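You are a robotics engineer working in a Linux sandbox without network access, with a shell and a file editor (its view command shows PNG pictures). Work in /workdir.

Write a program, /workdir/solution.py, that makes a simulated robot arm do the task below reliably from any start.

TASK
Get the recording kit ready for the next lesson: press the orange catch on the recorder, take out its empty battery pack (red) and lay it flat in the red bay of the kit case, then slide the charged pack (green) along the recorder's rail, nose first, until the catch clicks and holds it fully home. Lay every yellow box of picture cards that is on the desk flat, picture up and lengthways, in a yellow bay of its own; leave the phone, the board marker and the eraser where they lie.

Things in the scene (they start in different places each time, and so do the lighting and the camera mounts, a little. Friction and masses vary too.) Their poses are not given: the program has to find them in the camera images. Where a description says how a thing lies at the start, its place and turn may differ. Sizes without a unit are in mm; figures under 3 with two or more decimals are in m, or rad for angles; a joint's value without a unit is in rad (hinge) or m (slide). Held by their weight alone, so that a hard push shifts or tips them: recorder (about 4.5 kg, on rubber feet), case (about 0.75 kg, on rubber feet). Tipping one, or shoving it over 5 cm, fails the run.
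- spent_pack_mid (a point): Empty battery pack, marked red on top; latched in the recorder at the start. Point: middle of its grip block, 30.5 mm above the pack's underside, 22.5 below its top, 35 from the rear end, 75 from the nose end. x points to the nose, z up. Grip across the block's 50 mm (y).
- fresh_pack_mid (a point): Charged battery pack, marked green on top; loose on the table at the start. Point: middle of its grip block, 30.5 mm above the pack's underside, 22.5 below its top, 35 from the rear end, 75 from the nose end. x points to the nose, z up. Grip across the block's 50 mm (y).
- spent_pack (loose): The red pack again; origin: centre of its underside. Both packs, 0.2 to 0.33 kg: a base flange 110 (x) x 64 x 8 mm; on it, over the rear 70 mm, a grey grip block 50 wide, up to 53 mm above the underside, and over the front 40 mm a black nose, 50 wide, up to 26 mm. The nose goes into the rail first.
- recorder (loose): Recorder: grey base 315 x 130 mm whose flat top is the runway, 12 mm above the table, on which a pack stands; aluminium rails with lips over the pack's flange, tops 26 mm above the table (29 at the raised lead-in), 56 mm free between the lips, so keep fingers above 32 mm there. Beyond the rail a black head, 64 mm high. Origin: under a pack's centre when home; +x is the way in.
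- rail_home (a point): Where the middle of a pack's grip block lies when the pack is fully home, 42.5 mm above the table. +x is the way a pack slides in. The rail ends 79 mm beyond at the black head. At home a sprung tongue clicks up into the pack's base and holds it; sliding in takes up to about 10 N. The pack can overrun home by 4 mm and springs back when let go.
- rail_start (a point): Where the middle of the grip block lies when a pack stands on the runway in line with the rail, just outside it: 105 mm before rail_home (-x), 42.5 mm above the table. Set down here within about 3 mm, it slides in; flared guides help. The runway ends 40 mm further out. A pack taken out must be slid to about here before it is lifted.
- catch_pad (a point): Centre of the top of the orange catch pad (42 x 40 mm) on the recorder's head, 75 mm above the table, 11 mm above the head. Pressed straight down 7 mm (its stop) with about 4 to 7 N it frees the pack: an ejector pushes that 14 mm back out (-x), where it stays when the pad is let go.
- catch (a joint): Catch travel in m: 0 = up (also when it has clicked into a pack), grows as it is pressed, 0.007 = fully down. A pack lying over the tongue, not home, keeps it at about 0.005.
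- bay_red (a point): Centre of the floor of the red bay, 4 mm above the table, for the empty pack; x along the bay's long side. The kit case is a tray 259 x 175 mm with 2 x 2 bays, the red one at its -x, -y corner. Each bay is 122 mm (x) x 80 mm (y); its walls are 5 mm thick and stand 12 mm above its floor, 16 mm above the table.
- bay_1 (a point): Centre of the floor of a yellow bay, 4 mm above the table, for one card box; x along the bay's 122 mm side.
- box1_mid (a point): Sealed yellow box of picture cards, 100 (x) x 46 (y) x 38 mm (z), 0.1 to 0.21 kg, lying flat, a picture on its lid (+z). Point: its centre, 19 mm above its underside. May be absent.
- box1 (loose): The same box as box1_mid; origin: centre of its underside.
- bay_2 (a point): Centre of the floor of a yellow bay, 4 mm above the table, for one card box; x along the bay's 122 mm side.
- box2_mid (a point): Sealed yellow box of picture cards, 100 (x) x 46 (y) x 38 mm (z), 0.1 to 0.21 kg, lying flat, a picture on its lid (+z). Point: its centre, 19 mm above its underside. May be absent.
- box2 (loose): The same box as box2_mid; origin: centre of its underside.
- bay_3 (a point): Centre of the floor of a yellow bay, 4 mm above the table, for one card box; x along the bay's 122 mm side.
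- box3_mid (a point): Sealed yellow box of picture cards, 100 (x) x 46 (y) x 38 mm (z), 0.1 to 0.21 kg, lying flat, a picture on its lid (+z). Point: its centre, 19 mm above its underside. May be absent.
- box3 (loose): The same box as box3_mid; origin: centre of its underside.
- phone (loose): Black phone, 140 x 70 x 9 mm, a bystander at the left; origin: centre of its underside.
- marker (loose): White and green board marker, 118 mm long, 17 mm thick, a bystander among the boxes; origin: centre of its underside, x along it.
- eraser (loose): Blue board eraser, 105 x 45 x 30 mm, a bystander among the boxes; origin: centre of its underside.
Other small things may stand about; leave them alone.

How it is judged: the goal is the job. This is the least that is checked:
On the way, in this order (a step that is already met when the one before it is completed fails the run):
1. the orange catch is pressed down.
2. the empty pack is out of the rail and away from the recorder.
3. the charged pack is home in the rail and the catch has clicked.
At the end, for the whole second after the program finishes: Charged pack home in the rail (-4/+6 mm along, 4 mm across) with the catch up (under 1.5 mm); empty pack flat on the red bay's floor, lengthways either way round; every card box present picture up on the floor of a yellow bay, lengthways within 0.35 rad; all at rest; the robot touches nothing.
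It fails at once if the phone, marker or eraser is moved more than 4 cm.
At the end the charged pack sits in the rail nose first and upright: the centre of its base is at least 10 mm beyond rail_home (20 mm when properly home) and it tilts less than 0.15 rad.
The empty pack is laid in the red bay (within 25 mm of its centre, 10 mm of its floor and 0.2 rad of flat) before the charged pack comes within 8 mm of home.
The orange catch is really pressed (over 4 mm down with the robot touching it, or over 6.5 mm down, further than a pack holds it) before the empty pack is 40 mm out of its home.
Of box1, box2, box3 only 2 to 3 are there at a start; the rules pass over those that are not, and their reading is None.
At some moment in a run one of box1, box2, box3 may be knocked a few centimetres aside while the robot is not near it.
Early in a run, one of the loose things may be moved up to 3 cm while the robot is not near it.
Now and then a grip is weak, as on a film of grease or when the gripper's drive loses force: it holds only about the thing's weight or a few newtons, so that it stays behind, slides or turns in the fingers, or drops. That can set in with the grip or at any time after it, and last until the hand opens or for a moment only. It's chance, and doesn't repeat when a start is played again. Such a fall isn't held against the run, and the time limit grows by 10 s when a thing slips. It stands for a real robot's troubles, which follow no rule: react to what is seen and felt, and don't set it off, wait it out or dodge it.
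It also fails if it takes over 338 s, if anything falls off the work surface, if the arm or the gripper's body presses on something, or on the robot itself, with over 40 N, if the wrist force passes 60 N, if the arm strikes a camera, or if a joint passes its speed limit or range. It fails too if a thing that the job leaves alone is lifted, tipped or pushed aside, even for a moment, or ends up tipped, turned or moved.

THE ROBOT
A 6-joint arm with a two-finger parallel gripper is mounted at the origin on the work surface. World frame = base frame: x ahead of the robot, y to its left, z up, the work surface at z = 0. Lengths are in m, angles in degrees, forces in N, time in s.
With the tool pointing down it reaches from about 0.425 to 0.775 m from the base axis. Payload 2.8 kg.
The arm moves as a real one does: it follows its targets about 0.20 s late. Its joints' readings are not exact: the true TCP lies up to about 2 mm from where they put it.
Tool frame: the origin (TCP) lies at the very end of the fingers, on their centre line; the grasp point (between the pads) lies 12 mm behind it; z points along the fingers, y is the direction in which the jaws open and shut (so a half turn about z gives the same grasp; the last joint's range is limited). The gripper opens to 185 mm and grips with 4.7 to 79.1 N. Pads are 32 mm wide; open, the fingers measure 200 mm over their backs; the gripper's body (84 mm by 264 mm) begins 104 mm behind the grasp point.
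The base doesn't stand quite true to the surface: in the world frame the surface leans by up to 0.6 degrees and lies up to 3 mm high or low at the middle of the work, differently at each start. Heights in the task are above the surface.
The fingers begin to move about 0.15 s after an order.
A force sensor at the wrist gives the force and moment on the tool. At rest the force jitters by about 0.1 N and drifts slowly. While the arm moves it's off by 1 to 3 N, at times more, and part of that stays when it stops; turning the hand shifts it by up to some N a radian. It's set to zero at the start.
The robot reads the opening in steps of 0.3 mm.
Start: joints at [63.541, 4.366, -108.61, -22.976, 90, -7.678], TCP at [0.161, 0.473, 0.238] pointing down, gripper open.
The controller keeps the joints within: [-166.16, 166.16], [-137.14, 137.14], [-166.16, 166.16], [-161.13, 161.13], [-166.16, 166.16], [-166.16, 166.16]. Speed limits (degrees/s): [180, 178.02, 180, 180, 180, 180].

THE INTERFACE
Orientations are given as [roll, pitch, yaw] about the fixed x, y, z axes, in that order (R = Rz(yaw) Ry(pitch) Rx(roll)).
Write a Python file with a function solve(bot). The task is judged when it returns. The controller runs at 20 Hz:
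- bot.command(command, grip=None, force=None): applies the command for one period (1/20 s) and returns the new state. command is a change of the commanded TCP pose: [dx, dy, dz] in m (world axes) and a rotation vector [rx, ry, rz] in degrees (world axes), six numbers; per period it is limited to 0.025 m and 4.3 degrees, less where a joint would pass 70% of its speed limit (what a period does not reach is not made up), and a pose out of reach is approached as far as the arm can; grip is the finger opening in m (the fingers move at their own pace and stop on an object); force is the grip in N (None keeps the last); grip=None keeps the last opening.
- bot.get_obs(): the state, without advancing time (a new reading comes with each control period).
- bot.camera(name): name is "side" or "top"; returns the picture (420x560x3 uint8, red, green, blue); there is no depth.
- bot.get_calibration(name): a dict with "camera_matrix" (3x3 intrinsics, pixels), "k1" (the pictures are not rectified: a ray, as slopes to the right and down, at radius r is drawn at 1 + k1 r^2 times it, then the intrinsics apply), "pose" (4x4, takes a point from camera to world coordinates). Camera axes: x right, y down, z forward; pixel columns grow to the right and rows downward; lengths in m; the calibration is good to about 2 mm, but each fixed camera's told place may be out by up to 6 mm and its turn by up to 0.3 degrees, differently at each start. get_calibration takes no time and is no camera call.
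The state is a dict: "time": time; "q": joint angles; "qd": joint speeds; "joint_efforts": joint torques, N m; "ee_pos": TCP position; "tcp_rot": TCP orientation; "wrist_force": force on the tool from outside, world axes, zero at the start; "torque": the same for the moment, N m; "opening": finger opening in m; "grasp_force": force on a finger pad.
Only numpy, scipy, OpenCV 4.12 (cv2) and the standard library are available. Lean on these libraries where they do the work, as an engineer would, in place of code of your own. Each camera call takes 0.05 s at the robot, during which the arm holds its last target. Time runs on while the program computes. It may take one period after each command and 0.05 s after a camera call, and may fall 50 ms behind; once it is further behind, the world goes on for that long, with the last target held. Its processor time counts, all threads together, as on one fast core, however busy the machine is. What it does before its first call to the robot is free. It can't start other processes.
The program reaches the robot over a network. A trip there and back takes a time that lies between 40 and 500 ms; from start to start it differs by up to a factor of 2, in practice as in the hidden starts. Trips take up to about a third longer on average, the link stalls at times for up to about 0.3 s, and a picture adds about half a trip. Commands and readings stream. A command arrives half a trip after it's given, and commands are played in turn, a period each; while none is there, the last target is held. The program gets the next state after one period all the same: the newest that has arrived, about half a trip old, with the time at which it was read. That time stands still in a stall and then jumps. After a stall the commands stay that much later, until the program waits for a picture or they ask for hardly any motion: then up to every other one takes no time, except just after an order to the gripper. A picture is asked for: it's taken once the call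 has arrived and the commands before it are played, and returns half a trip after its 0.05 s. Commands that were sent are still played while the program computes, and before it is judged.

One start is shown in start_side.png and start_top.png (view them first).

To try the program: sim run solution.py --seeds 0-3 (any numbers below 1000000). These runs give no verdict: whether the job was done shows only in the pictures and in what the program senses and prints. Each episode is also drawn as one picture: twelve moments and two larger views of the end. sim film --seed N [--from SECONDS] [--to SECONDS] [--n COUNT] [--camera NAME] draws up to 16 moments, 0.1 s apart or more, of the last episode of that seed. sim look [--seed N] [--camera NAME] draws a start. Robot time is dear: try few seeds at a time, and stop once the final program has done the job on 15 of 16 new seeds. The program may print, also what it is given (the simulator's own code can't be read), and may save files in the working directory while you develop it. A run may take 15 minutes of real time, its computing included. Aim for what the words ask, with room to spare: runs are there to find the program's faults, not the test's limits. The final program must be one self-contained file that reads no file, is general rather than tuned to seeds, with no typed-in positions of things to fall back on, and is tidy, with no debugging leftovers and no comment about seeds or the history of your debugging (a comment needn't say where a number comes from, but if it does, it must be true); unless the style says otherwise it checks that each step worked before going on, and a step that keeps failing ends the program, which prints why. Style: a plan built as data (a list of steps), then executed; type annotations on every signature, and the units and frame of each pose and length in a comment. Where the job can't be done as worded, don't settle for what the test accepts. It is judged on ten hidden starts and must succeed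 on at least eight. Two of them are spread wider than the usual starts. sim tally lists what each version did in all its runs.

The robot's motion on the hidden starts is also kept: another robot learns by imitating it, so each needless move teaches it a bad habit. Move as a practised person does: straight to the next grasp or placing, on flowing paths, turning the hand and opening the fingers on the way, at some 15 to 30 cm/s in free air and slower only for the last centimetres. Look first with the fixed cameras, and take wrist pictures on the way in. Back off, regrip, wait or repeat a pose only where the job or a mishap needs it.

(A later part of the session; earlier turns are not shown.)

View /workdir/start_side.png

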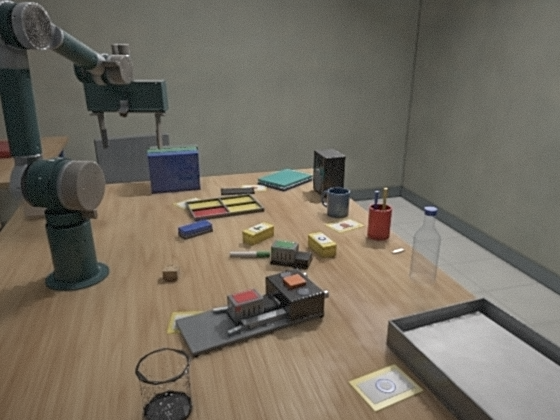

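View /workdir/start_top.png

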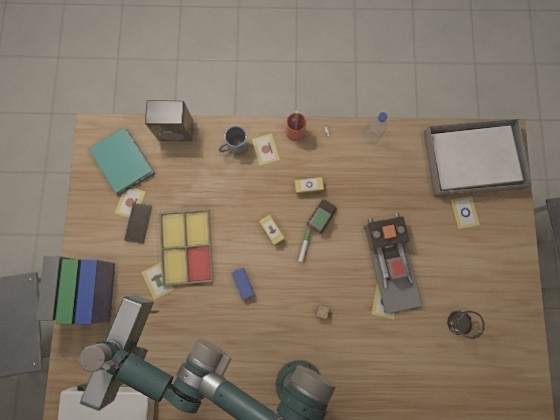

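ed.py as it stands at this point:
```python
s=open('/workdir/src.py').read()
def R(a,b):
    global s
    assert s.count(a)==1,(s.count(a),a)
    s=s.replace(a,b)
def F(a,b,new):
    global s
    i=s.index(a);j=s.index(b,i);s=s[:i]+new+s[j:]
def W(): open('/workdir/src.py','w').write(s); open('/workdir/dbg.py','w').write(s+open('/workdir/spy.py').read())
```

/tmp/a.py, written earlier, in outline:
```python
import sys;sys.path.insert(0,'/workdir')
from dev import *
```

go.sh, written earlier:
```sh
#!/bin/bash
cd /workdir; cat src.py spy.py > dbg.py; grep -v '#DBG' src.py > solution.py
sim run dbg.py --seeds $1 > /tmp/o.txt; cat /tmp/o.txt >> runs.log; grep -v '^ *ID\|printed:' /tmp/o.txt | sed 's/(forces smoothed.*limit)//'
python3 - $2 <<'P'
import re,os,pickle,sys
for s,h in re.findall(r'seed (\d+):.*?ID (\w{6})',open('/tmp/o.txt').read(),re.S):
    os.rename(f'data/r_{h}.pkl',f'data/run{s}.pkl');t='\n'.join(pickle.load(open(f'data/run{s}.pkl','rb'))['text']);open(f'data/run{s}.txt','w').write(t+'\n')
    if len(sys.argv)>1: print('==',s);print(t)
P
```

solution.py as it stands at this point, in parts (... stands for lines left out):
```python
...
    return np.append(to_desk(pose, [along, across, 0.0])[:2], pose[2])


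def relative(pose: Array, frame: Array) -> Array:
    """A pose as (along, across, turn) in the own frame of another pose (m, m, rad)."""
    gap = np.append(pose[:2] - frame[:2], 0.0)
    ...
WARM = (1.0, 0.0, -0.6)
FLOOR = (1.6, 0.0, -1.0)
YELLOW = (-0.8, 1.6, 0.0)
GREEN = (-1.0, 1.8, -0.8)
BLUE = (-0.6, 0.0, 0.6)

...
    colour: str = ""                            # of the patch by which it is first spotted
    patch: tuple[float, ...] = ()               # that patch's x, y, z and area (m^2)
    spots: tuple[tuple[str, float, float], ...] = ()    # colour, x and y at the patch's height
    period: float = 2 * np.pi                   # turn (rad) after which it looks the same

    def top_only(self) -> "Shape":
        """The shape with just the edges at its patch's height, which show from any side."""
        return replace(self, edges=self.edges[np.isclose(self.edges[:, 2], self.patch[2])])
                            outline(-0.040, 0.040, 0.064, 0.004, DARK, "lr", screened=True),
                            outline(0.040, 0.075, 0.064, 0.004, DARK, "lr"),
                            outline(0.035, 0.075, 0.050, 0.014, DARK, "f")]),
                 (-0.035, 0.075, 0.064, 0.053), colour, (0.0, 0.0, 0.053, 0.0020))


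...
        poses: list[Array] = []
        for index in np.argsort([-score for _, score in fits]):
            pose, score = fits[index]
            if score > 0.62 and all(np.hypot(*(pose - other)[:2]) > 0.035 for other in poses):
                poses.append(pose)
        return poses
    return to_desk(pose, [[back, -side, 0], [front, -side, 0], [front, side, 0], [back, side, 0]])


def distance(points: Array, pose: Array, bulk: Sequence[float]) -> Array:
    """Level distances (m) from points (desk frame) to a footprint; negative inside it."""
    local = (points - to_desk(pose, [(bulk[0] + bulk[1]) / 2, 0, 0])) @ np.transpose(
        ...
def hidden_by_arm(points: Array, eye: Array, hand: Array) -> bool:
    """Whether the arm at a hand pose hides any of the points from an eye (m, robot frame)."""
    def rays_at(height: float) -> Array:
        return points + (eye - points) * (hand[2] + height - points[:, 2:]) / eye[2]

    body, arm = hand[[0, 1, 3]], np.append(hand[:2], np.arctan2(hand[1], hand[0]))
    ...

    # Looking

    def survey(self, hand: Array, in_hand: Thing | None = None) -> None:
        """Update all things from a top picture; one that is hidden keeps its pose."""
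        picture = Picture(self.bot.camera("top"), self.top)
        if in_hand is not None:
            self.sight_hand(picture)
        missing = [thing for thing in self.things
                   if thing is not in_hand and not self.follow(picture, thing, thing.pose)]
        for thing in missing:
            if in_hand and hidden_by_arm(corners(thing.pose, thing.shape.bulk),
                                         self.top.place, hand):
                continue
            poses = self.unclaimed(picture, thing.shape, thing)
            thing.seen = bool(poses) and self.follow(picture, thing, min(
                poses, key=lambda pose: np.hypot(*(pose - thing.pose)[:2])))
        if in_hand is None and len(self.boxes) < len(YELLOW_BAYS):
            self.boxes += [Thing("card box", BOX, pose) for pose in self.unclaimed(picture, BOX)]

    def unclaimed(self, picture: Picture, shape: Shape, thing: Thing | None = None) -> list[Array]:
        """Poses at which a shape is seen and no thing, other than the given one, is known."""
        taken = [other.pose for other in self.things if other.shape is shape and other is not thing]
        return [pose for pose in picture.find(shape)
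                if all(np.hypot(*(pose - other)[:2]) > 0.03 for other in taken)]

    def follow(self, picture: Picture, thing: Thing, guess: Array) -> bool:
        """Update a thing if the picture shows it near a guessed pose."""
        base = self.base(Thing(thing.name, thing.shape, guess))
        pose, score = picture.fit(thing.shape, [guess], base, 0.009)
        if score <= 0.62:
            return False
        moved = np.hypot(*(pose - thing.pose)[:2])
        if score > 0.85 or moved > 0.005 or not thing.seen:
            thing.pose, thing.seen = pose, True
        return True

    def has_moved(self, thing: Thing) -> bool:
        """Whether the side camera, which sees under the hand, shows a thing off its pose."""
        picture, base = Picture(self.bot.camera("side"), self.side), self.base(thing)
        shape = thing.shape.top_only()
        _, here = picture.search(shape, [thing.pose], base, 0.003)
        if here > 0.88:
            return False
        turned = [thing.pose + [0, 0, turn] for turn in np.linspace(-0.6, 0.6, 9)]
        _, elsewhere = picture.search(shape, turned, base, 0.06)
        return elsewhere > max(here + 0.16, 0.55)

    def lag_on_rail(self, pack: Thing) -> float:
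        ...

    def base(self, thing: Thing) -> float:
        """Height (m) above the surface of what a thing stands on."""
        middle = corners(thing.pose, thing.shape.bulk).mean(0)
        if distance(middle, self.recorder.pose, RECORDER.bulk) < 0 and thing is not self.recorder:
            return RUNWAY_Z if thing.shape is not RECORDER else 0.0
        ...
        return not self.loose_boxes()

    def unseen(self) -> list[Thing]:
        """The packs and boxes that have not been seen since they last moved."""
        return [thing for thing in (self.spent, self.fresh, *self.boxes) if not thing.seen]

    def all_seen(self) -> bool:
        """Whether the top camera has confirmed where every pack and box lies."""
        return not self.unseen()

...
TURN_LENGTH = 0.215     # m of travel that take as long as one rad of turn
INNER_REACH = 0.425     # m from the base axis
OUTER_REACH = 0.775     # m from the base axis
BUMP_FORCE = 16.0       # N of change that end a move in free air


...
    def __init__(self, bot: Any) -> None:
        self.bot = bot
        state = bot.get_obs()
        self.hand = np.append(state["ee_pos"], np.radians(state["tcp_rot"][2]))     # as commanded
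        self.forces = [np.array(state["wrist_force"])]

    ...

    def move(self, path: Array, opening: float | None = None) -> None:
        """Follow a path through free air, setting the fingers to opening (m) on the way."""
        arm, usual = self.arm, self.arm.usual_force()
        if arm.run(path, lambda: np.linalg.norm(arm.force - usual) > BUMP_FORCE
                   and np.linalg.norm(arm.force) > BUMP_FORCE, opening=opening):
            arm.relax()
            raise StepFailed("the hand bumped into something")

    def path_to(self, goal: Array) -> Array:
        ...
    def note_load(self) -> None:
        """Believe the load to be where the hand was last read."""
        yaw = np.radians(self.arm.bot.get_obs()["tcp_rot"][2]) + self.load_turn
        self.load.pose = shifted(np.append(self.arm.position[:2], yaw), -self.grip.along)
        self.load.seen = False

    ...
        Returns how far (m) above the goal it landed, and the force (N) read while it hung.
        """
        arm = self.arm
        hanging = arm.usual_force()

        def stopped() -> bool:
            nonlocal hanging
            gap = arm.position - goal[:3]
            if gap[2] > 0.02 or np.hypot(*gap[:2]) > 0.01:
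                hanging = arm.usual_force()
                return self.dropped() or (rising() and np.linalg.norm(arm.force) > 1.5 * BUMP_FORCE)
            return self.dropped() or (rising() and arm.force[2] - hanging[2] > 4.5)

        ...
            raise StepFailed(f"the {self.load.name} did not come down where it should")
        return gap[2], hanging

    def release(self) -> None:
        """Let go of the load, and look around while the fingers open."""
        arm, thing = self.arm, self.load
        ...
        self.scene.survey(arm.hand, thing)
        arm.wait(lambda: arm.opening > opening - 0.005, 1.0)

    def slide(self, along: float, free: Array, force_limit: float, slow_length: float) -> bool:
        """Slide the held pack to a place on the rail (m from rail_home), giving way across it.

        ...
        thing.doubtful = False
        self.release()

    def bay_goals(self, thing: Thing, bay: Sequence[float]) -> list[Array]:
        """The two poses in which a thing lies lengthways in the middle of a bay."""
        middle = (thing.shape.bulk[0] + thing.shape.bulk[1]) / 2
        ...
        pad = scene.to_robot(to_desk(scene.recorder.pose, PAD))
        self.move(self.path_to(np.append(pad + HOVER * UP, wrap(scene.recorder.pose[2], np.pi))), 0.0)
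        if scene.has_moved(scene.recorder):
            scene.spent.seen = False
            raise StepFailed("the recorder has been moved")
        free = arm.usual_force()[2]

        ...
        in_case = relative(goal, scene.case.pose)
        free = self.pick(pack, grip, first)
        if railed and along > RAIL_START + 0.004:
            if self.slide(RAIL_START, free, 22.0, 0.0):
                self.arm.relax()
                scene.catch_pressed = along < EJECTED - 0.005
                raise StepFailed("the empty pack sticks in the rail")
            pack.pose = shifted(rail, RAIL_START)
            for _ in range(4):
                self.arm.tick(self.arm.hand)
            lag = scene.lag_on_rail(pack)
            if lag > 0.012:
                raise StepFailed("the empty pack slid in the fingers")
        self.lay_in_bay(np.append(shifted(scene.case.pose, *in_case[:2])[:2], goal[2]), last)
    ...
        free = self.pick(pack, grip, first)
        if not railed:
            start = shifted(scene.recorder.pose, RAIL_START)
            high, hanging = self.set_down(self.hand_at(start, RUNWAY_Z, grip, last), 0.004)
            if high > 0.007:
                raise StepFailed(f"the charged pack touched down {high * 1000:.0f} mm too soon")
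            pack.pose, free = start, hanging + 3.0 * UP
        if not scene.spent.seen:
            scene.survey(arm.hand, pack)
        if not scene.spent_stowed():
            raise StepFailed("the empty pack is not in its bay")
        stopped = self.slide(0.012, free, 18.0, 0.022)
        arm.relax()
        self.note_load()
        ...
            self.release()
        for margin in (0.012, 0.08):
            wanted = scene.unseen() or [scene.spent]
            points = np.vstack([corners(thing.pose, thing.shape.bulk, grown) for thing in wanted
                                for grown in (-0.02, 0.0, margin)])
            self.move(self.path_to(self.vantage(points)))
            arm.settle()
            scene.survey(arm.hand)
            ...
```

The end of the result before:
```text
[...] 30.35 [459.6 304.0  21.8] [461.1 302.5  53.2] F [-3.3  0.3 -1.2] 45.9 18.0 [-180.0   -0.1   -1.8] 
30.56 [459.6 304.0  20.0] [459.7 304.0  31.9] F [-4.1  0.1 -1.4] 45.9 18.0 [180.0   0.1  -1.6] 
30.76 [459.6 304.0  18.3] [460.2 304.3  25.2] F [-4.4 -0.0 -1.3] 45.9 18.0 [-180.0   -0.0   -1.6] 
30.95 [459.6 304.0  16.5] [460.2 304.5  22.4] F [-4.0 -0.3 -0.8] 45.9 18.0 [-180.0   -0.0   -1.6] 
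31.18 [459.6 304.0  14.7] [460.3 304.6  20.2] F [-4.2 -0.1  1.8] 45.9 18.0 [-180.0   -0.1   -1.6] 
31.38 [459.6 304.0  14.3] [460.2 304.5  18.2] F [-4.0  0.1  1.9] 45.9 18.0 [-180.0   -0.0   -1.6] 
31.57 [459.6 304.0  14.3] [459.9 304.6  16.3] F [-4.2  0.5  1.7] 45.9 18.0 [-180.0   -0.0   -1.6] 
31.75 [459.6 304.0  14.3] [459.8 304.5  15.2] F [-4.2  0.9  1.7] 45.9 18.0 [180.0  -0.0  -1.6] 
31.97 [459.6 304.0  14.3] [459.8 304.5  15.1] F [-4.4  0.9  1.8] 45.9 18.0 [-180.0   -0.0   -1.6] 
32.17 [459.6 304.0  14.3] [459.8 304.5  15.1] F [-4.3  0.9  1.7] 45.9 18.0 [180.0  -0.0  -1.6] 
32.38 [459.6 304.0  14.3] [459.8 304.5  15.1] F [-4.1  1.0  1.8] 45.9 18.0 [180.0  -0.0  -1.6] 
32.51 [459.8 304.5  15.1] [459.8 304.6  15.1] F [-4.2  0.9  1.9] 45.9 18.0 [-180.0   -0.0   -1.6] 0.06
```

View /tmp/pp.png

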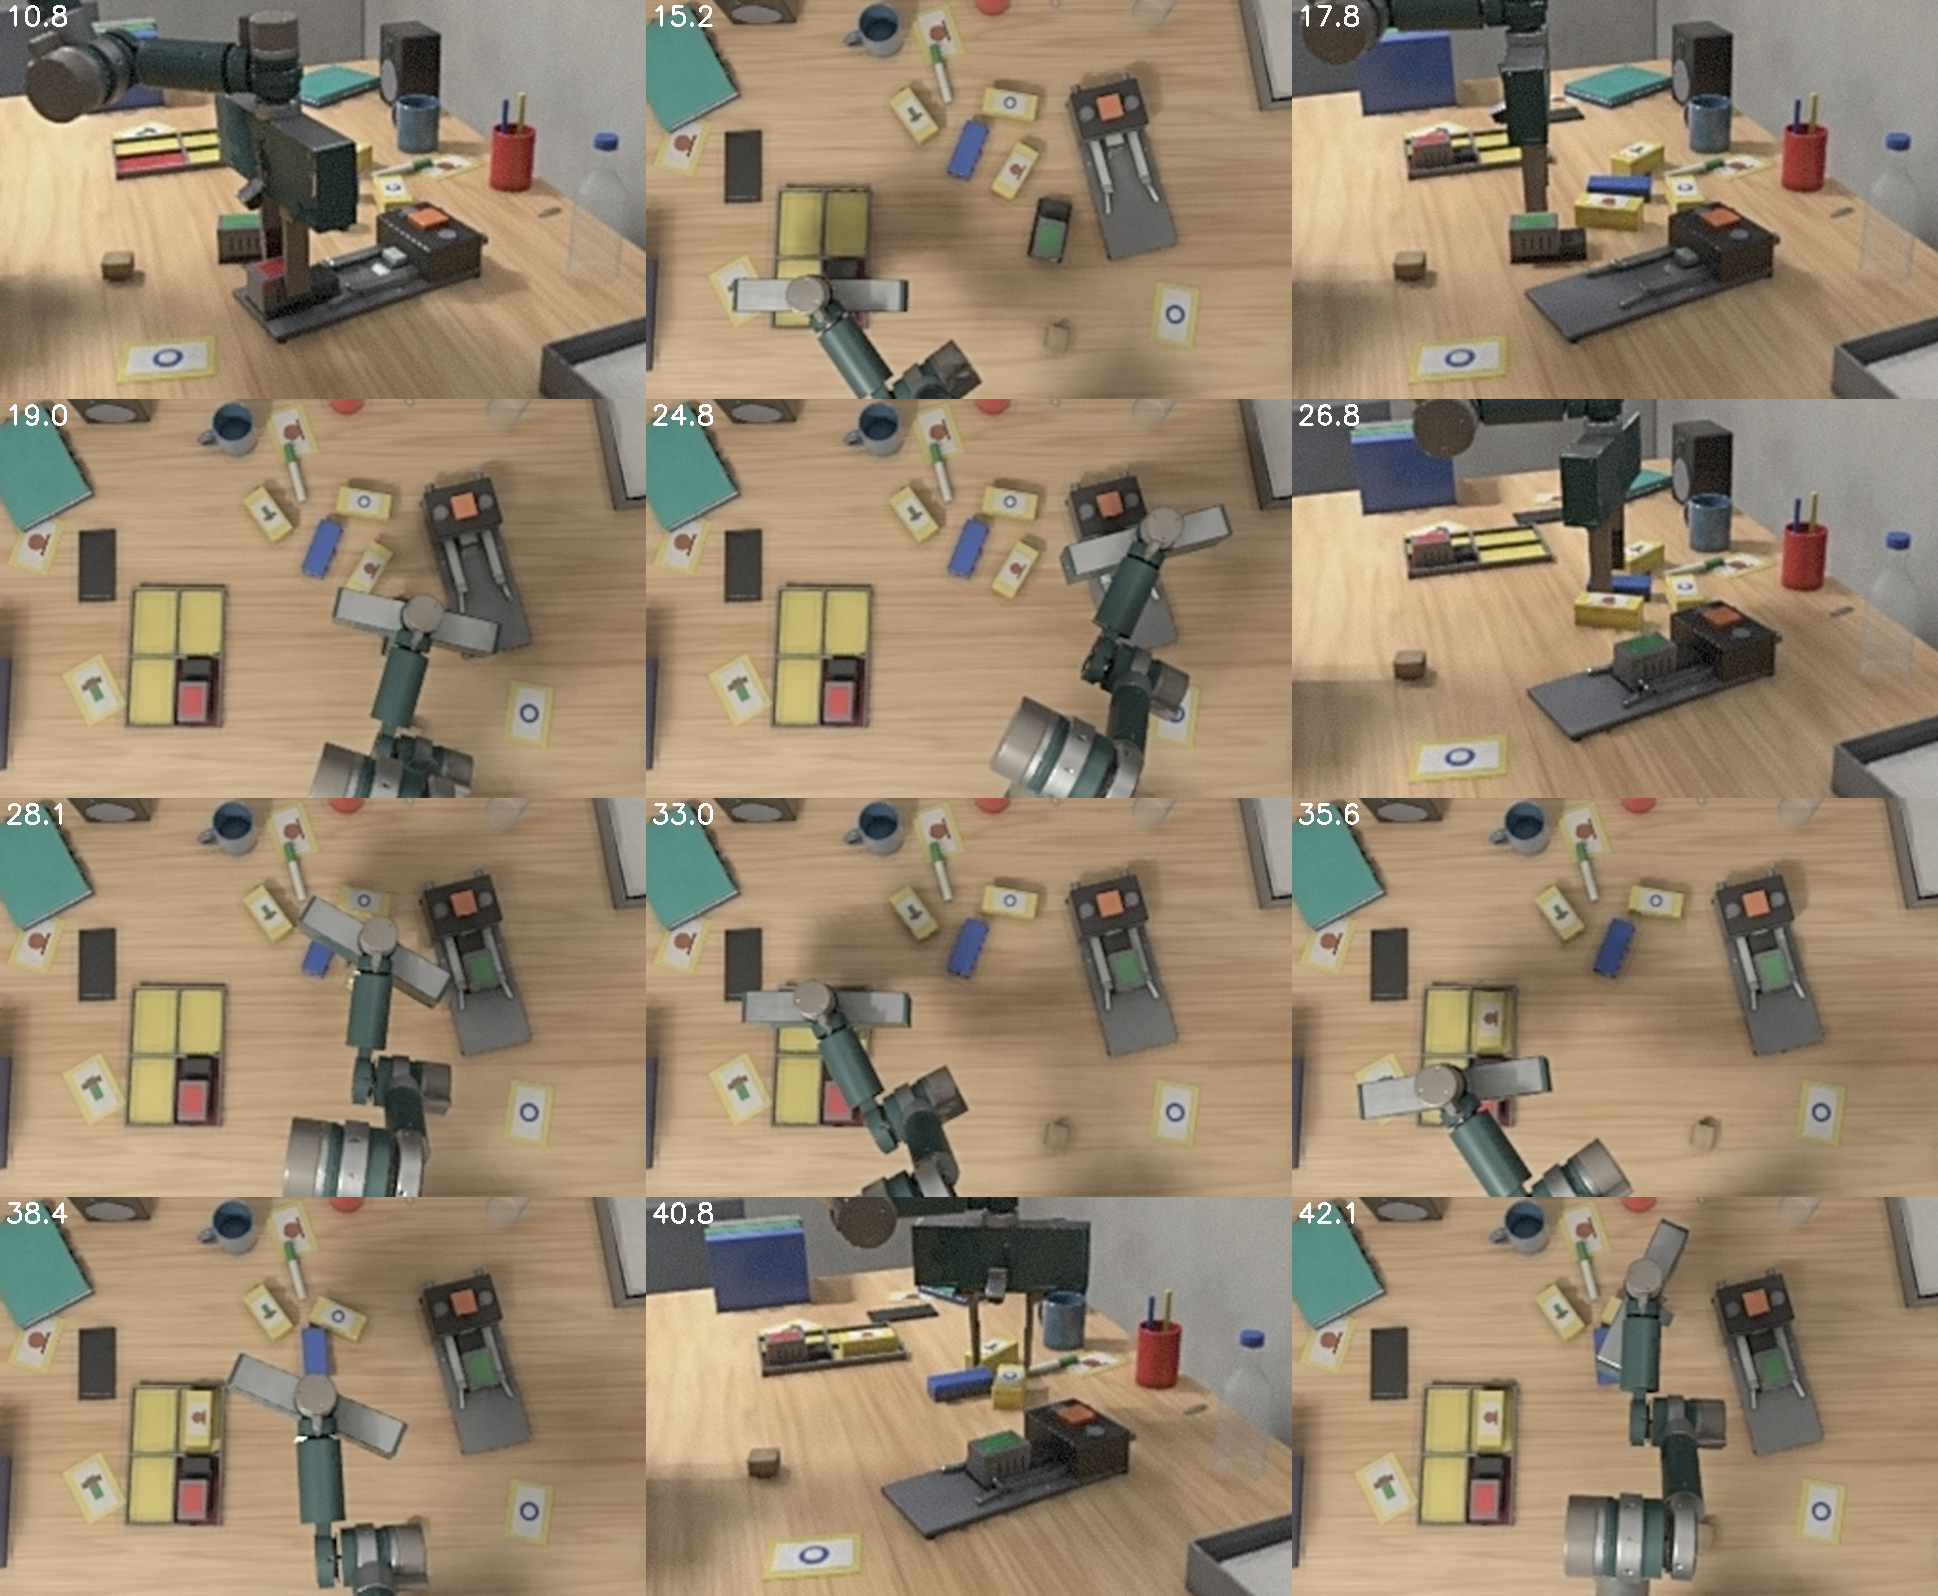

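```bash
cd /workdir; python3 - <<'E'
from ed import *
R("GREEN = (-1.0, 1.8, -0.8)","GREEN = (-1.4, 2.5, -1.1)")
R('''    period: float = 2 * np.pi                   # turn (rad) after which it looks the same
''','''    period: float = 2 * np.pi                   # turn (rad) after which it looks the same
    needed: float = 0.62                        # share of its edges by which it is recognised
''')
R("(0.0, 0.0, 0.053, 0.0020))","(0.0, 0.0, 0.053, 0.0020), needed=0.52)")
R("if score > 0.62 and all(np.hypot(*(pose - other)[:2]) > 0.035 for other in poses)","if score > shape.needed and all(apart(pose, other) > 0.035 for other in poses)")
R('''def relative(''','''def apart(one: Array, other: Array) -> float:
    """Level distance (m) between two poses or points."""
    return np.hypot(one[0] - other[0], one[1] - other[1])


def relative(''')
R('''    # Looking
''','''    def from_robot(self, point: Array) -> Array:
        """A point (m) from the robot frame into the desk frame."""
        return 2 * point - self.to_robot(point)

    # Looking
''')
F("    def survey(","    def has_moved",'''    def survey(self, hand: Array, in_hand: Thing | None = None) -> None:
        """Update the things from a top picture, with the arm resting at a hand pose.

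        A thing that the arm hides keeps its pose; one that should show and does not is unseen.
        """
        picture = Picture(self.bot.camera("top"), self.top)
        self.sight_hand(picture)
        missing = []
        for thing in self.things:
            hidden = hidden_by_arm(spread(thing, 0.0), self.top.place, hand)
            needed = 0.85 if hidden and thing is not self.case else thing.shape.needed
            if thing is not in_hand and not self.follow(picture, thing, thing.pose, needed):
                if not hidden or (in_hand is None and not thing.seen):
                    missing.append(thing)
        for thing in missing:
            poses = self.unclaimed(picture, thing.shape, thing)
            thing.seen = bool(poses)
            if poses:
                thing.pose = min(poses, key=partial(apart, thing.pose))
                self.follow(picture, thing, thing.pose, thing.shape.needed)
            LOG("missing", thing.name, thing.seen, thing.pose)  #DBG
        if in_hand is None and len(self.boxes) < len(YELLOW_BAYS):
            self.boxes += [Thing("card box", BOX, pose) for pose in self.unclaimed(picture, BOX)]

    def unclaimed(self, picture: Picture, shape: Shape, thing: Thing | None = None) -> list[Array]:
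        """Poses at which a shape is seen and no thing, other than the given one, is known."""
        taken = [other.pose for other in self.things if other.shape is shape and other is not thing]
        return [pose for pose in picture.find(shape)
                if all(apart(pose, other) > 0.03 for other in taken)]

    def follow(self, picture: Picture, thing: Thing, guess: Array, needed: float) -> bool:
        """Update a thing if the picture shows the needed share of its edges near a guessed pose."""
        base = self.base(thing)
        pose, score = picture.fit(thing.shape, [guess], base, 0.009)
        if score <= needed:
            return False
        if base > 0:    # rails and walls confuse its lower edges
            pose, _ = picture.fit(thing.shape.top_only(), [pose], base, 0.0)
        if apart(pose, thing.pose) > 0.002 or not thing.seen: LOG("saw", thing.name, relative(pose, thing.pose) * [1e3, 1e3, 57], (pose - thing.pose)[:2] * 1e3, round(score, 2))  #DBG
        if score > 0.85 or base > 0 or not thing.seen or apart(pose, thing.pose) > 0.003:
            thing.pose, thing.seen = pose, True
        return True

''')
s=None
import ed
ed.s=ed.s.replace("self.follow(picture, thing, thing.pose, ","self.follow(picture, thing, ").replace("thing: Thing, guess: Array, needed","thing: Thing, needed").replace("near a guessed pose","near its pose").replace("picture.fit(thing.shape, [guess], base, 0.009)","picture.fit(thing.shape, [thing.pose], base, 0.009)")
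R('''def distance(''','''def spread(thing: Thing, margin: float) -> Array:
    """A grid of points (m, desk frame) over a thing's top, grown by a margin (m)."""
    back, front, width, height = thing.shape.bulk
    return to_desk(thing.pose, list(product(np.linspace(back - margin, front + margin, 5),
                                            np.linspace(-1, 1, 5) * (width / 2 + margin), [height])))


def distance(''')
R("(hand[2] + height - points[:, 2:]) / eye[2]","(hand[2] + height - points[:, 2:]) / (eye - points)[:, 2:]")
F("            points = np.vstack([corners","            self.move(self.path_to(self.v","            points = np.vstack([spread(thing, margin) for thing in wanted])\n")
F("        middle = corners(thing.pose","            bedded",'''        if thing in (self.recorder, self.case):
            return 0.0
        middle = corners(thing.pose, thing.shape.bulk).mean(0)
        if distance(middle, self.recorder.pose, RECORDER.bulk) < 0:
            return RUNWAY_Z
        if distance(middle, self.case.pose, CASE.bulk) < 0:
''')
R("BUMP_FORCE = 16.0       # N of change that end a move in free air","BUMP_FORCE = 22.0       # N that end a move in free air\nSTART_SAG = 0.0012      # m by which the arm hangs below its target before it first moves")
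R('''np.append(state["ee_pos"], np.radians(state["tcp_rot"][2]))     # as commanded''','''np.append(state["ee_pos"] + START_SAG * UP,     # the pose last commanded
                              np.radians(state["tcp_rot"][2]))''')
R('''    def tick(''','''    def bump_guard(self) -> Callable[[], bool]:
        """A test for a collision that overlooks the contact from which a move sets out."""
        free = False

        def bumped() -> bool:
            nonlocal free
            free = free or np.linalg.norm(self.force) < BUMP_FORCE / 2
            return free and np.linalg.norm(self.force) > BUMP_FORCE
        return bumped

    def tick(''')
F("        arm, usual = self.arm, self.arm.usual","            raise StepFailed(\"the hand b",'''        if self.arm.run(path, self.arm.bump_guard(), opening=opening):
            self.arm.relax()
''')
R('''        self.load.pose = shifted(np.append(self.arm.position[:2], yaw)''','''        place = self.scene.from_robot(self.arm.position)
        self.load.pose = shifted(np.append(place[:2], yaw)''')
F("        hanging = arm.usual_force()\n\n","    def release",'''        hanging, bumped = arm.usual_force(), arm.bump_guard()

        def stopped() -> bool:
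            nonlocal hanging
            lowering = apart(arm.hand, goal) < 0.001 and apart(arm.position, goal) < 0.01
            if lowering and arm.position[2] < goal[2] + 0.02:
                return self.dropped() or arm.force[2] - hanging[2] > 4.0
            hanging = arm.usual_force()
            return self.dropped() or bumped()

        deepest = goal.copy()
        deepest[2] -= doubt + 0.002
        path = np.vstack([self.path_to(goal), deepest])
        if not arm.run(path, stopped, end_speed=CREEP, slow_length=2 * doubt + 0.002):
            arm.wait(stopped, 1.0)
        self.check_load()
        gap = arm.position - goal[:3]
        LOG("landed", gap * 1e3, arm.force - hanging)  #DBG
        arm.relax()
        if np.hypot(*gap[:2]) > 0.01 or gap[2] > doubt + 0.004:
            raise StepFailed(f"the {self.load.name} met something before it was down")
        return gap[2], hanging

''')
F("    def slide(","    def bay_goals",'''    def slide(self, along: float, free: Array) -> bool:
        """Slide the held pack to a place on the rail (m from rail_home), giving way across it.

        free is the force (N) read with nothing pressing. Returns whether the pack met a stop.
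        """
        arm, rail = self.arm, self.scene.recorder.pose
        axis, inward = heading(rail[2]), along > 0
        here, there = (self.hand_at(shifted(rail, x), RUNWAY_Z, self.grip)[:3]
                       for x in (along - 0.1, along))
        way = (there - here) * ((there - arm.hand[:3]) @ axis) / ((there - here) @ axis)

        def give() -> Array:
            force = arm.force - free
            return 1e-5 * np.clip(force - (force @ axis) * axis, -8, 8)

        def resisted() -> bool:
            home = inward and (there - arm.position) @ axis < along
            return abs((arm.force - free) @ axis) > (12.0 if home else 20.0)

        arm.run(arm.line(arm.hand[:3] + way), lambda: resisted() or self.dropped(),
                speed=0.06 if inward else 0.09, end_speed=0.012,
                slow_length=along if inward else 0.0, give=give)
        if inward:
            arm.wait(resisted, 1.0)
        LOG("slid", (arm.position - there) * 1e3, arm.force - free)  #DBG
        self.check_load()
        return resisted()

    def lay_in_bay(self, goal: Array, half_turns: int) -> None:
        """Carry the load to a pose on a bay's floor and let go of it."""
        scene = self.scene
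        doubt = 0.003 if len(scene.touches) > 1 else 0.006
        high, _ = self.set_down(self.hand_at(goal, BAY_FLOOR_Z, self.grip, half_turns), doubt)
        if high > -doubt - 0.001:   # any lower, and it has slid up between the pads
            scene.note_touch(self.arm.position - (BAY_FLOOR_Z + self.grip.height) * UP)
            self.load.doubtful = False
        self.release()

''')
R("self.slide(RAIL_START, free, 22.0, 0.0)","self.slide(RAIL_START, free)")
R("self.slide(0.012, free, 18.0, 0.022)","self.slide(OVERRUN, free)")
R("EJECTED = ","OVERRUN = 0.008         # m past rail_home at which a push aims; the end stop is at 0.004\nEJECTED = ")
R('''            high, hanging = self.set_down(self.hand_at(start, RUNWAY_Z, grip, last), 0.004)
            if high > 0.007:
                raise StepFailed(f"the charged pack touched down {high * 1000:.0f} mm too soon")
''','''            _, hanging = self.set_down(self.hand_at(start, RUNWAY_Z, grip, last), 0.003)
''')
R('''            for _ in range(4):
                self.arm.tick(self.arm.hand)
            lag = scene.lag_on_rail(pack)
            if lag > 0.012:''','''            if scene.lag_on_rail(pack) > 0.007:''')
R('''            scene.spent.seen = False
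            raise StepFailed("the recorder''','''            scene.spent.seen = scene.recorder.seen = False
            raise StepFailed("the recorder''')
R('''"""The packs and boxes that have not been seen since they last moved."""
        return [thing for thing in (self.spent, self.fresh, *self.boxes) if not thing.seen]''','''"""The things of the job that have not been seen since they last moved."""
        return [thing for thing in self.things if not thing.seen and thing not in self.bystanders]''')
R("where every pack and box lies","where every thing of the job lies")
W()
E
time ./go.sh 2-5 v | grep -v 'plate\| pick '
```

```text
seed 2: ran (80.45 s, 1.72 s of it while the program computed)
  peaks : {'wrist_N': 28.09, 'joint_speed': 0.49}
    Trying to lay the empty pack in the red bay: the empty pack slid in the fingers.
    Trying to lay a card box in a yellow bay: the card box has been moved.
    Trying to lay a card box in a yellow bay: the card box has been moved.
    Trying to lay a card box in a yellow bay: the card box has been moved.
    Trying to lay a card box in a yellow bay: the card box has been moved.
    Trying to lay a card box in a yellow bay: the card box has been moved.
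    Trying to lay a card box in a yellow bay: the card box has been moved.
    Stopped: could not lay a card box in a yellow bay in 9 tries.
seed 3: ran (60.43 s, 0.6 s of it while the program computed)
  peaks : {'wrist_N': 29.68, 'joint_speed': 0.48}
    Trying to lay the empty pack in the red bay: the empty pack slid in the fingers.
    Trying to look the work over: the kit case is nowhere to be seen the right way up.
    Stopped: the kit case is nowhere to be seen the right way up.
seed 4: ran (42.58 s, 0.46 s of it while the program computed)
  peaks : {'wrist_N': 38.7, 'joint_speed': 0.3}
    The kit is ready.
seed 5: ran (49.5 s, 0.72 s of it while the program computed)
  peaks : {'wrist_N': 33.95, 'joint_speed': 0.52}
    Trying to lay the empty pack in the red bay: the empty pack slid in the fingers.
    The kit is ready.
seed 2 drawn, picture: /workdir/pics/film_31_2.png
seed 3 drawn, picture: /workdir/pics/film_31_3.png
seed 4 drawn, picture: /workdir/pics/film_31_4.png
seed 5 drawn, picture: /workdir/pics/film_31_5.png
4 run
== 2
  0.91 STEP press the catch
  3.75 side recorder 0.77 0.77 [ 3. -3.  0.]
  5.74 press 7.350765931292455 20.99336612141352
  5.74 touch [669.59 238.55   0.4 ] expected 0.0
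  5.74 STEP lay the empty pack in the red bay
  7.61 gripped 49.9 [ 0.55 -0.15  0.  ] [-0.98 -1.51  2.25]
  8.88 slid [27.2  -7.65 -0.84] [ 2.14 -1.22  7.37]
  9.28 lag [ 8. -3.  0.] 0.27
 12.08 saw empty pack [-3.15  0.03  0.28] [-3.09  0.65] 0.8
 12.08 STEP lay the empty pack in the red bay
 13.78 gripped 50.5 [1.06 0.86 0.79] [-0.13 -1.63 -0.5 ]
 18.60 landed [ 0.46 -0.32 -3.49] [-0.98  1.94  5.87]
 18.67 touch [ 462.4  -367.7    -3.35] expected 0.2
 19.27 STEP slide the charged pack home
 21.69 side charged pack 0.66 0.69 [-3.    0.    8.55]
 22.93 saw empty pack [ 1.96 -2.42 -1.59] [ 1.61 -2.67] 0.65
 22.93 gripped 49.9 [ 0.42 -0.01 -0.12] [-1.26  0.36  2.25]
 25.46 landed [0.63 0.16 0.6 ] [-1.12 -0.68  6.01]
 28.62 slid [-2.34  1.12  0.51] [-16.21  -0.21  11.58]
 29.15 STEP lay a card box in a yellow bay
 31.24 side card box 0.83 0.85 [ -3.    3.  -17.1]
 32.39 saw charged pack [ 0.13  0.19 -0.36] [0.17 0.16] 0.8
 32.39 gripped 49.0 [ 0.29  0.03 -0.11] [-0.17  0.18 -0.18]
 35.60 landed [ 0.51 -0.32 -0.39] [-1.85  1.37  4.93]
 35.65 touch [ 610.01 -302.38   -3.03] expected -2.6
 36.17 STEP lay a card box in a yellow bay
 37.90 side card box 0.76 0.77 [-15.  -3.   0.]
 39.11 gripped 45.9 [ 0.31  0.07 -0.22] [-0.56  0.43  0.73]
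 41.40 landed [ 0.32  0.04 -0.12] [-3.06  2.66  7.11]
 41.45 touch [ 484.19 -284.73   -2.92] expected -2.8
 41.94 STEP lay a card box in a yellow bay
 44.08 side card box 0.87 0.87 [3. 3. 0.]
 45.24 saw recorder [-0.38 -2.78  1.26] [-0.95 -2.64] 0.81
 45.24 saw kit case [ 0.58  2.48 -0.14] [0.91 2.38] 0.76
 45.24 saw card box [-2.54  1.    0.27] [ 2.38 -1.34] 0.93
 45.36 saw card box [ 0.69 -1.88  1.6 ] [-0.33  1.98] 0.62
 45.36 missing card box True [ 0.49 -0.28  2.98]
 45.36 gripped 45.9 [ 0.49  0.07 -0.03] [-1.46  0.66  2.43]
 48.37 landed [ 0.51 -0.13  0.07] [-0.68  1.79  4.74]
 48.41 touch [ 598.47 -386.67   -3.35] expected -3.3
 48.94 STEP look the work over
 51.64 saw card box [ 2.51 -3.27  0.19] [-2.32  3.41] 0.64
 51.64 missing card box True [ 0.6  -0.36  3.09]
 51.68 missing card box False [ 0.49 -0.28  2.98]
 53.53 missing card box True [ 0.62 -0.3   2.99]
 53.66 missing card box True [ 0.49 -0.28  3.  ]
 53.66 STEP lay a card box in a yellow bay
 55.67 side card box 0.19 0.94 [ -3. -15.   0.]
 58.24 saw card box [ 0.04 -0.11  0.33] [-0.04  0.11] 0.74
 58.34 missing card box True [ 0.62 -0.3   2.99]
 58.34 STEP lay a card box in a yellow bay
 59.92 side card box 0.19 0.93 [ -3. -15.   0.]
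 62.30 saw card box [0.06 0.1  0.03] [-0.06 -0.1 ] 0.71
 62.42 missing card box True [ 0.62 -0.3   2.99]
 62.42 STEP lay a card box in a yellow bay
 63.98 side card box 0.19 0.92 [ -3. -15.   0.]
 66.45 saw card box [ 0.09  0.01 -0.02] [-0.09 -0.  ] 0.71
 66.55 missing card box True [ 0.62 -0.3   3.05]
 66.55 STEP lay a card box in a yellow bay
 68.13 side card box 0.2 0.93 [ -3. -15.   0.]
 70.58 saw card box [-0.17  0.04 -0.15] [ 0.17 -0.05] 0.71
 70.67 missing card box True [ 0.62 -0.3   2.98]
 70.67 STEP lay a card box in a yellow bay
 72.28 side card box 0.18 0.93 [ -3. -15.   0.]
 74.74 saw card box [-0.07 -0.12  0.23] [0.08 0.11] 0.71
 74.83 missing card box True [ 0.62 -0.3   2.98]
 74.83 STEP lay a card box in a yellow bay
 76.53 side card box 0.19 0.92 [ -3. -15.   0.]
 78.96 saw card box [0.22 0.07 0.02] [-0.23 -0.06] 0.69
 79.03 missing card box True [ 0.62 -0.3   3.04]
== 3
  0.93 STEP press the catch
  4.88 side recorder 0.98
  7.09 press 7.349364643591788 24.2662497693099
  7.09 touch [ 568.85 -248.95   -3.67] expected 0.0
  7.09 STEP lay the empty pack in the red bay
  8.97 gripped 49.9 [0.34 0.34 0.43] [-1.49  1.47  1.94]
 10.26 slid [27.99  2.13 -0.65] [ 1.33 -0.03  4.46]
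 10.76 lag [92.  3.  0.] 0.32
 13.84 saw empty pack [-0.45 -0.81 -0.39] [-0.41 -0.84] 0.8
 13.84 STEP lay the empty pack in the red bay
 15.97 gripped 49.9 [ 0.48 -0.34  0.61] [-1.15  0.9   4.6 ]
 19.51 landed [0.92 0.45 2.31] [-1.86 -2.14  4.49]
 19.53 touch [503.75 222.22   0.14] expected -2.1
 20.18 STEP slide the charged pack home
 22.28 side charged pack 0.84 0.89 [  0.    0.  -17.1]
 23.46 saw empty pack [ 1.82  0.44 -0.28] [1.85 0.25] 0.61
 23.51 gripped 49.9 [0.51 0.4  0.36] [-1.22 -0.69  0.53]
 27.30 landed [ 0.61  0.14 -0.85] [-1.21  1.43  4.8 ]
 30.44 slid [-1.35  0.59  0.05] [-13.13   1.05   9.73]
 31.12 missing card box True [0.45 0.14 2.36]
 31.12 STEP lay a card box in a yellow bay
 33.04 side card box 0.86 0.87 [ 0.    3.   -8.55]
 34.29 saw charged pack [ 0.71  1.13 -0.69] [0.65 1.17] 0.73
 34.29 gripped 45.9 [0.52 0.38 0.26] [-1.33  0.36  2.28]
 37.17 landed [0.7 0.5 1. ] [-3.21 -0.73  4.59]
 37.23 touch [639.83 207.81   0.64] expected -0.3
 37.87 STEP lay a card box in a yellow bay
 39.70 side card box 0.89
 40.91 saw card box [-1.32 -0.06  0.71] [ 1.32 -0.08] 0.93
 40.91 gripped 45.9 [0.52 0.45 0.34] [-1.66  0.06  3.3 ]
 43.43 landed [1.21 0.91 0.46] [-2.57 -1.85  6.56]
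 43.50 touch [532.82 304.77   1.26] expected 0.9
 44.02 STEP lay a card box in a yellow bay
 46.28 side card box 0.71 0.73 [-9.   33.    8.55]
 47.52 saw card box [-0.97 -0.05 -0.26] [ 0.97 -0.05] 1.0
 47.52 missing kit case False [0.58 0.25 6.18]
 47.52 gripped 45.9 [0.51 0.39 0.35] [-1.91  0.17  1.49]
 50.53 landed [ 1.03  0.79 -0.15] [-2.2  -1.07  4.96]
 50.58 touch [648.88 292.21   0.87] expected 1.1
 51.13 STEP look the work over
 54.26 saw card box [-1.74  0.17 -0.45] [ 1.71 -0.35] 1.0
 54.26 missing kit case False [0.58 0.25 6.18]
 55.98 missing kit case False [0.58 0.25 6.18]
 57.46 missing kit case False [0.58 0.25 6.18]
 59.00 missing kit case False [0.58 0.25 6.18]
== 4
  0.93 STEP press the catch
  3.40 side recorder 0.76 0.8 [-3. -9.  0.]
  5.31 saw charged pack [-6.5  16.85  0.22] [-8.4  15.99] 0.87
  5.31 press 7.418910864622042 20.57445968920986
  5.31 touch [582.47 342.52   2.26] expected 0.0
  5.31 STEP lay the empty pack in the red bay
  7.08 gripped 49.9 [0.86 0.05 0.57] [-0.92 -1.48  2.  ]
  8.42 slid [23.04 -4.91  0.13] [ 1.56 -0.45  9.57]
  8.78 lag [-4.  0.  0.] 0.34
 13.12 landed [0.46 0.38 3.43] [-0.31  2.06  4.39]
 13.16 touch [ 372.85 -431.63    3.95] expected 0.6
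 13.70 STEP slide the charged pack home
 16.42 side charged pack 0.71 0.8 [ 0.   0.  34.2]
 17.56 saw empty pack [-0.59 -0.73 -0.26] [-0.66 -0.66] 0.73
 17.61 gripped 49.9 [0.82 0.31 0.65] [-0.28  1.29  1.52]
 21.07 landed [0.97 1.11 2.07] [-2.14 -2.1  10.02]
 24.11 slid [-2.25  1.62  1.54] [-18.02  -4.4    9.43]
 24.68 STEP lay a card box in a yellow bay
 26.82 side card box 0.76 0.76 [0.   0.   8.55]
 27.95 saw charged pack [ 0.01 -0.08  0.65] [-0.01 -0.08] 0.84
 27.95 gripped 47.4 [0.59 0.5  0.51] [ 0.29 -1.02 -0.28]
 31.47 landed [ 1.74 -0.72  1.66] [-2.7   2.8   7.57]
 31.52 touch [ 519.46 -361.92    5.1 ] expected 3.5
 32.01 STEP lay a card box in a yellow bay
 33.84 side card box 0.77 0.77 [0. 0. 0.]
 35.12 saw card box [ 0.12  2.06 -0.23] [-0.32 -2.03] 0.9
 35.12 gripped 45.9 [0.61 0.21 0.51] [-1.12  0.44  2.25]
 37.83 landed [0.86 0.39 2.67] [0.02 3.27 7.33]
 37.88 touch [ 392.08 -348.23    6.71] expected 4.1
 38.52 STEP look the work over
 41.06 saw card box [-0.78 -2.95 -0.15] [-1.06 -2.86] 0.85
== 5
  1.23 STEP press the catch
  5.48 side recorder 1.0
  7.75 press 7.228965993654773 21.271710285692688
  7.75 touch [ 637.65 -313.85   -4.44] expected 0.0
  7.75 STEP lay the empty pack in the red bay
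  9.68 gripped 49.9 [ 0.25 -0.11  0.26] [-1.96  0.92  2.48]
 10.97 slid [27.79 -2.36 -0.65] [ 1.3  -0.39  7.57]
 11.40 lag [12. -3.  0.] 0.36
 14.53 saw empty pack [-3.23  0.   -0.31] [-3.21  0.31] 0.81
 14.65 STEP lay the empty pack in the red bay
 16.56 gripped 52.1 [ 0.06 -0.06  0.01] [ 0.53  0.47 -0.05]
 19.98 landed [0.59 0.16 2.38] [-1.95 -1.81  6.81]
 19.99 touch [478.42 173.54   0.13] expected -2.2
 20.59 STEP slide the charged pack home
 22.86 side charged pack 0.86 0.89 [-3.   -3.   25.65]
 24.18 missing empty pack False [0.47 0.18 6.14]
 24.18 gripped 49.9 [ 0.59 -0.05  0.13] [-1.25 -0.09  3.04]
 27.09 landed [ 0.43 -0.1  -0.1 ] [0.66 0.99 5.06]
 27.75 saw empty pack [2.78 0.26 0.32] [ 2.79 -0.13] 0.56
 30.70 slid [-3.3   0.91  0.01] [-13.43   3.51   5.88]
 31.27 STEP lay a card box in a yellow bay
 33.21 side card box 0.72 0.73 [-3.   -3.    8.55]
 34.56 missing empty pack False [0.47 0.18 6.15]
 34.56 gripped 45.9 [0.49 0.08 0.  ] [-1.03  0.59  2.2 ]
 37.90 landed [0.76 0.33 0.72] [-2.15 -1.14  6.76]
 37.96 touch [614.65 155.05   0.12] expected -0.6
 38.61 saw charged pack [ 0.61  0.49 -0.67] [0.65 0.43] 0.85
 38.66 STEP lay a card box in a yellow bay
 40.51 side card box 0.93
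 41.82 saw empty pack [-0.01 -0.05 -0.54] [-0.02 -0.05] 0.55
 41.82 saw card box [-2.63 -0.03 -0.41] [ 2.61 -0.34] 0.96
 41.82 gripped 45.9 [ 0.33 -0.   -0.21] [-1.06 -0.16  2.2 ]
 44.72 landed [0.89 0.39 0.16] [-3.36 -2.08  9.78]
 44.77 touch [499.9  256.84   0.94] expected 0.8
 45.35 STEP look the work over
 47.91 saw card box [-2.07 -0.59  0.03] [2.14 0.3 ] 1.0

real	1m45.752s
user	0m0.496s
sys	0m0.113s
```

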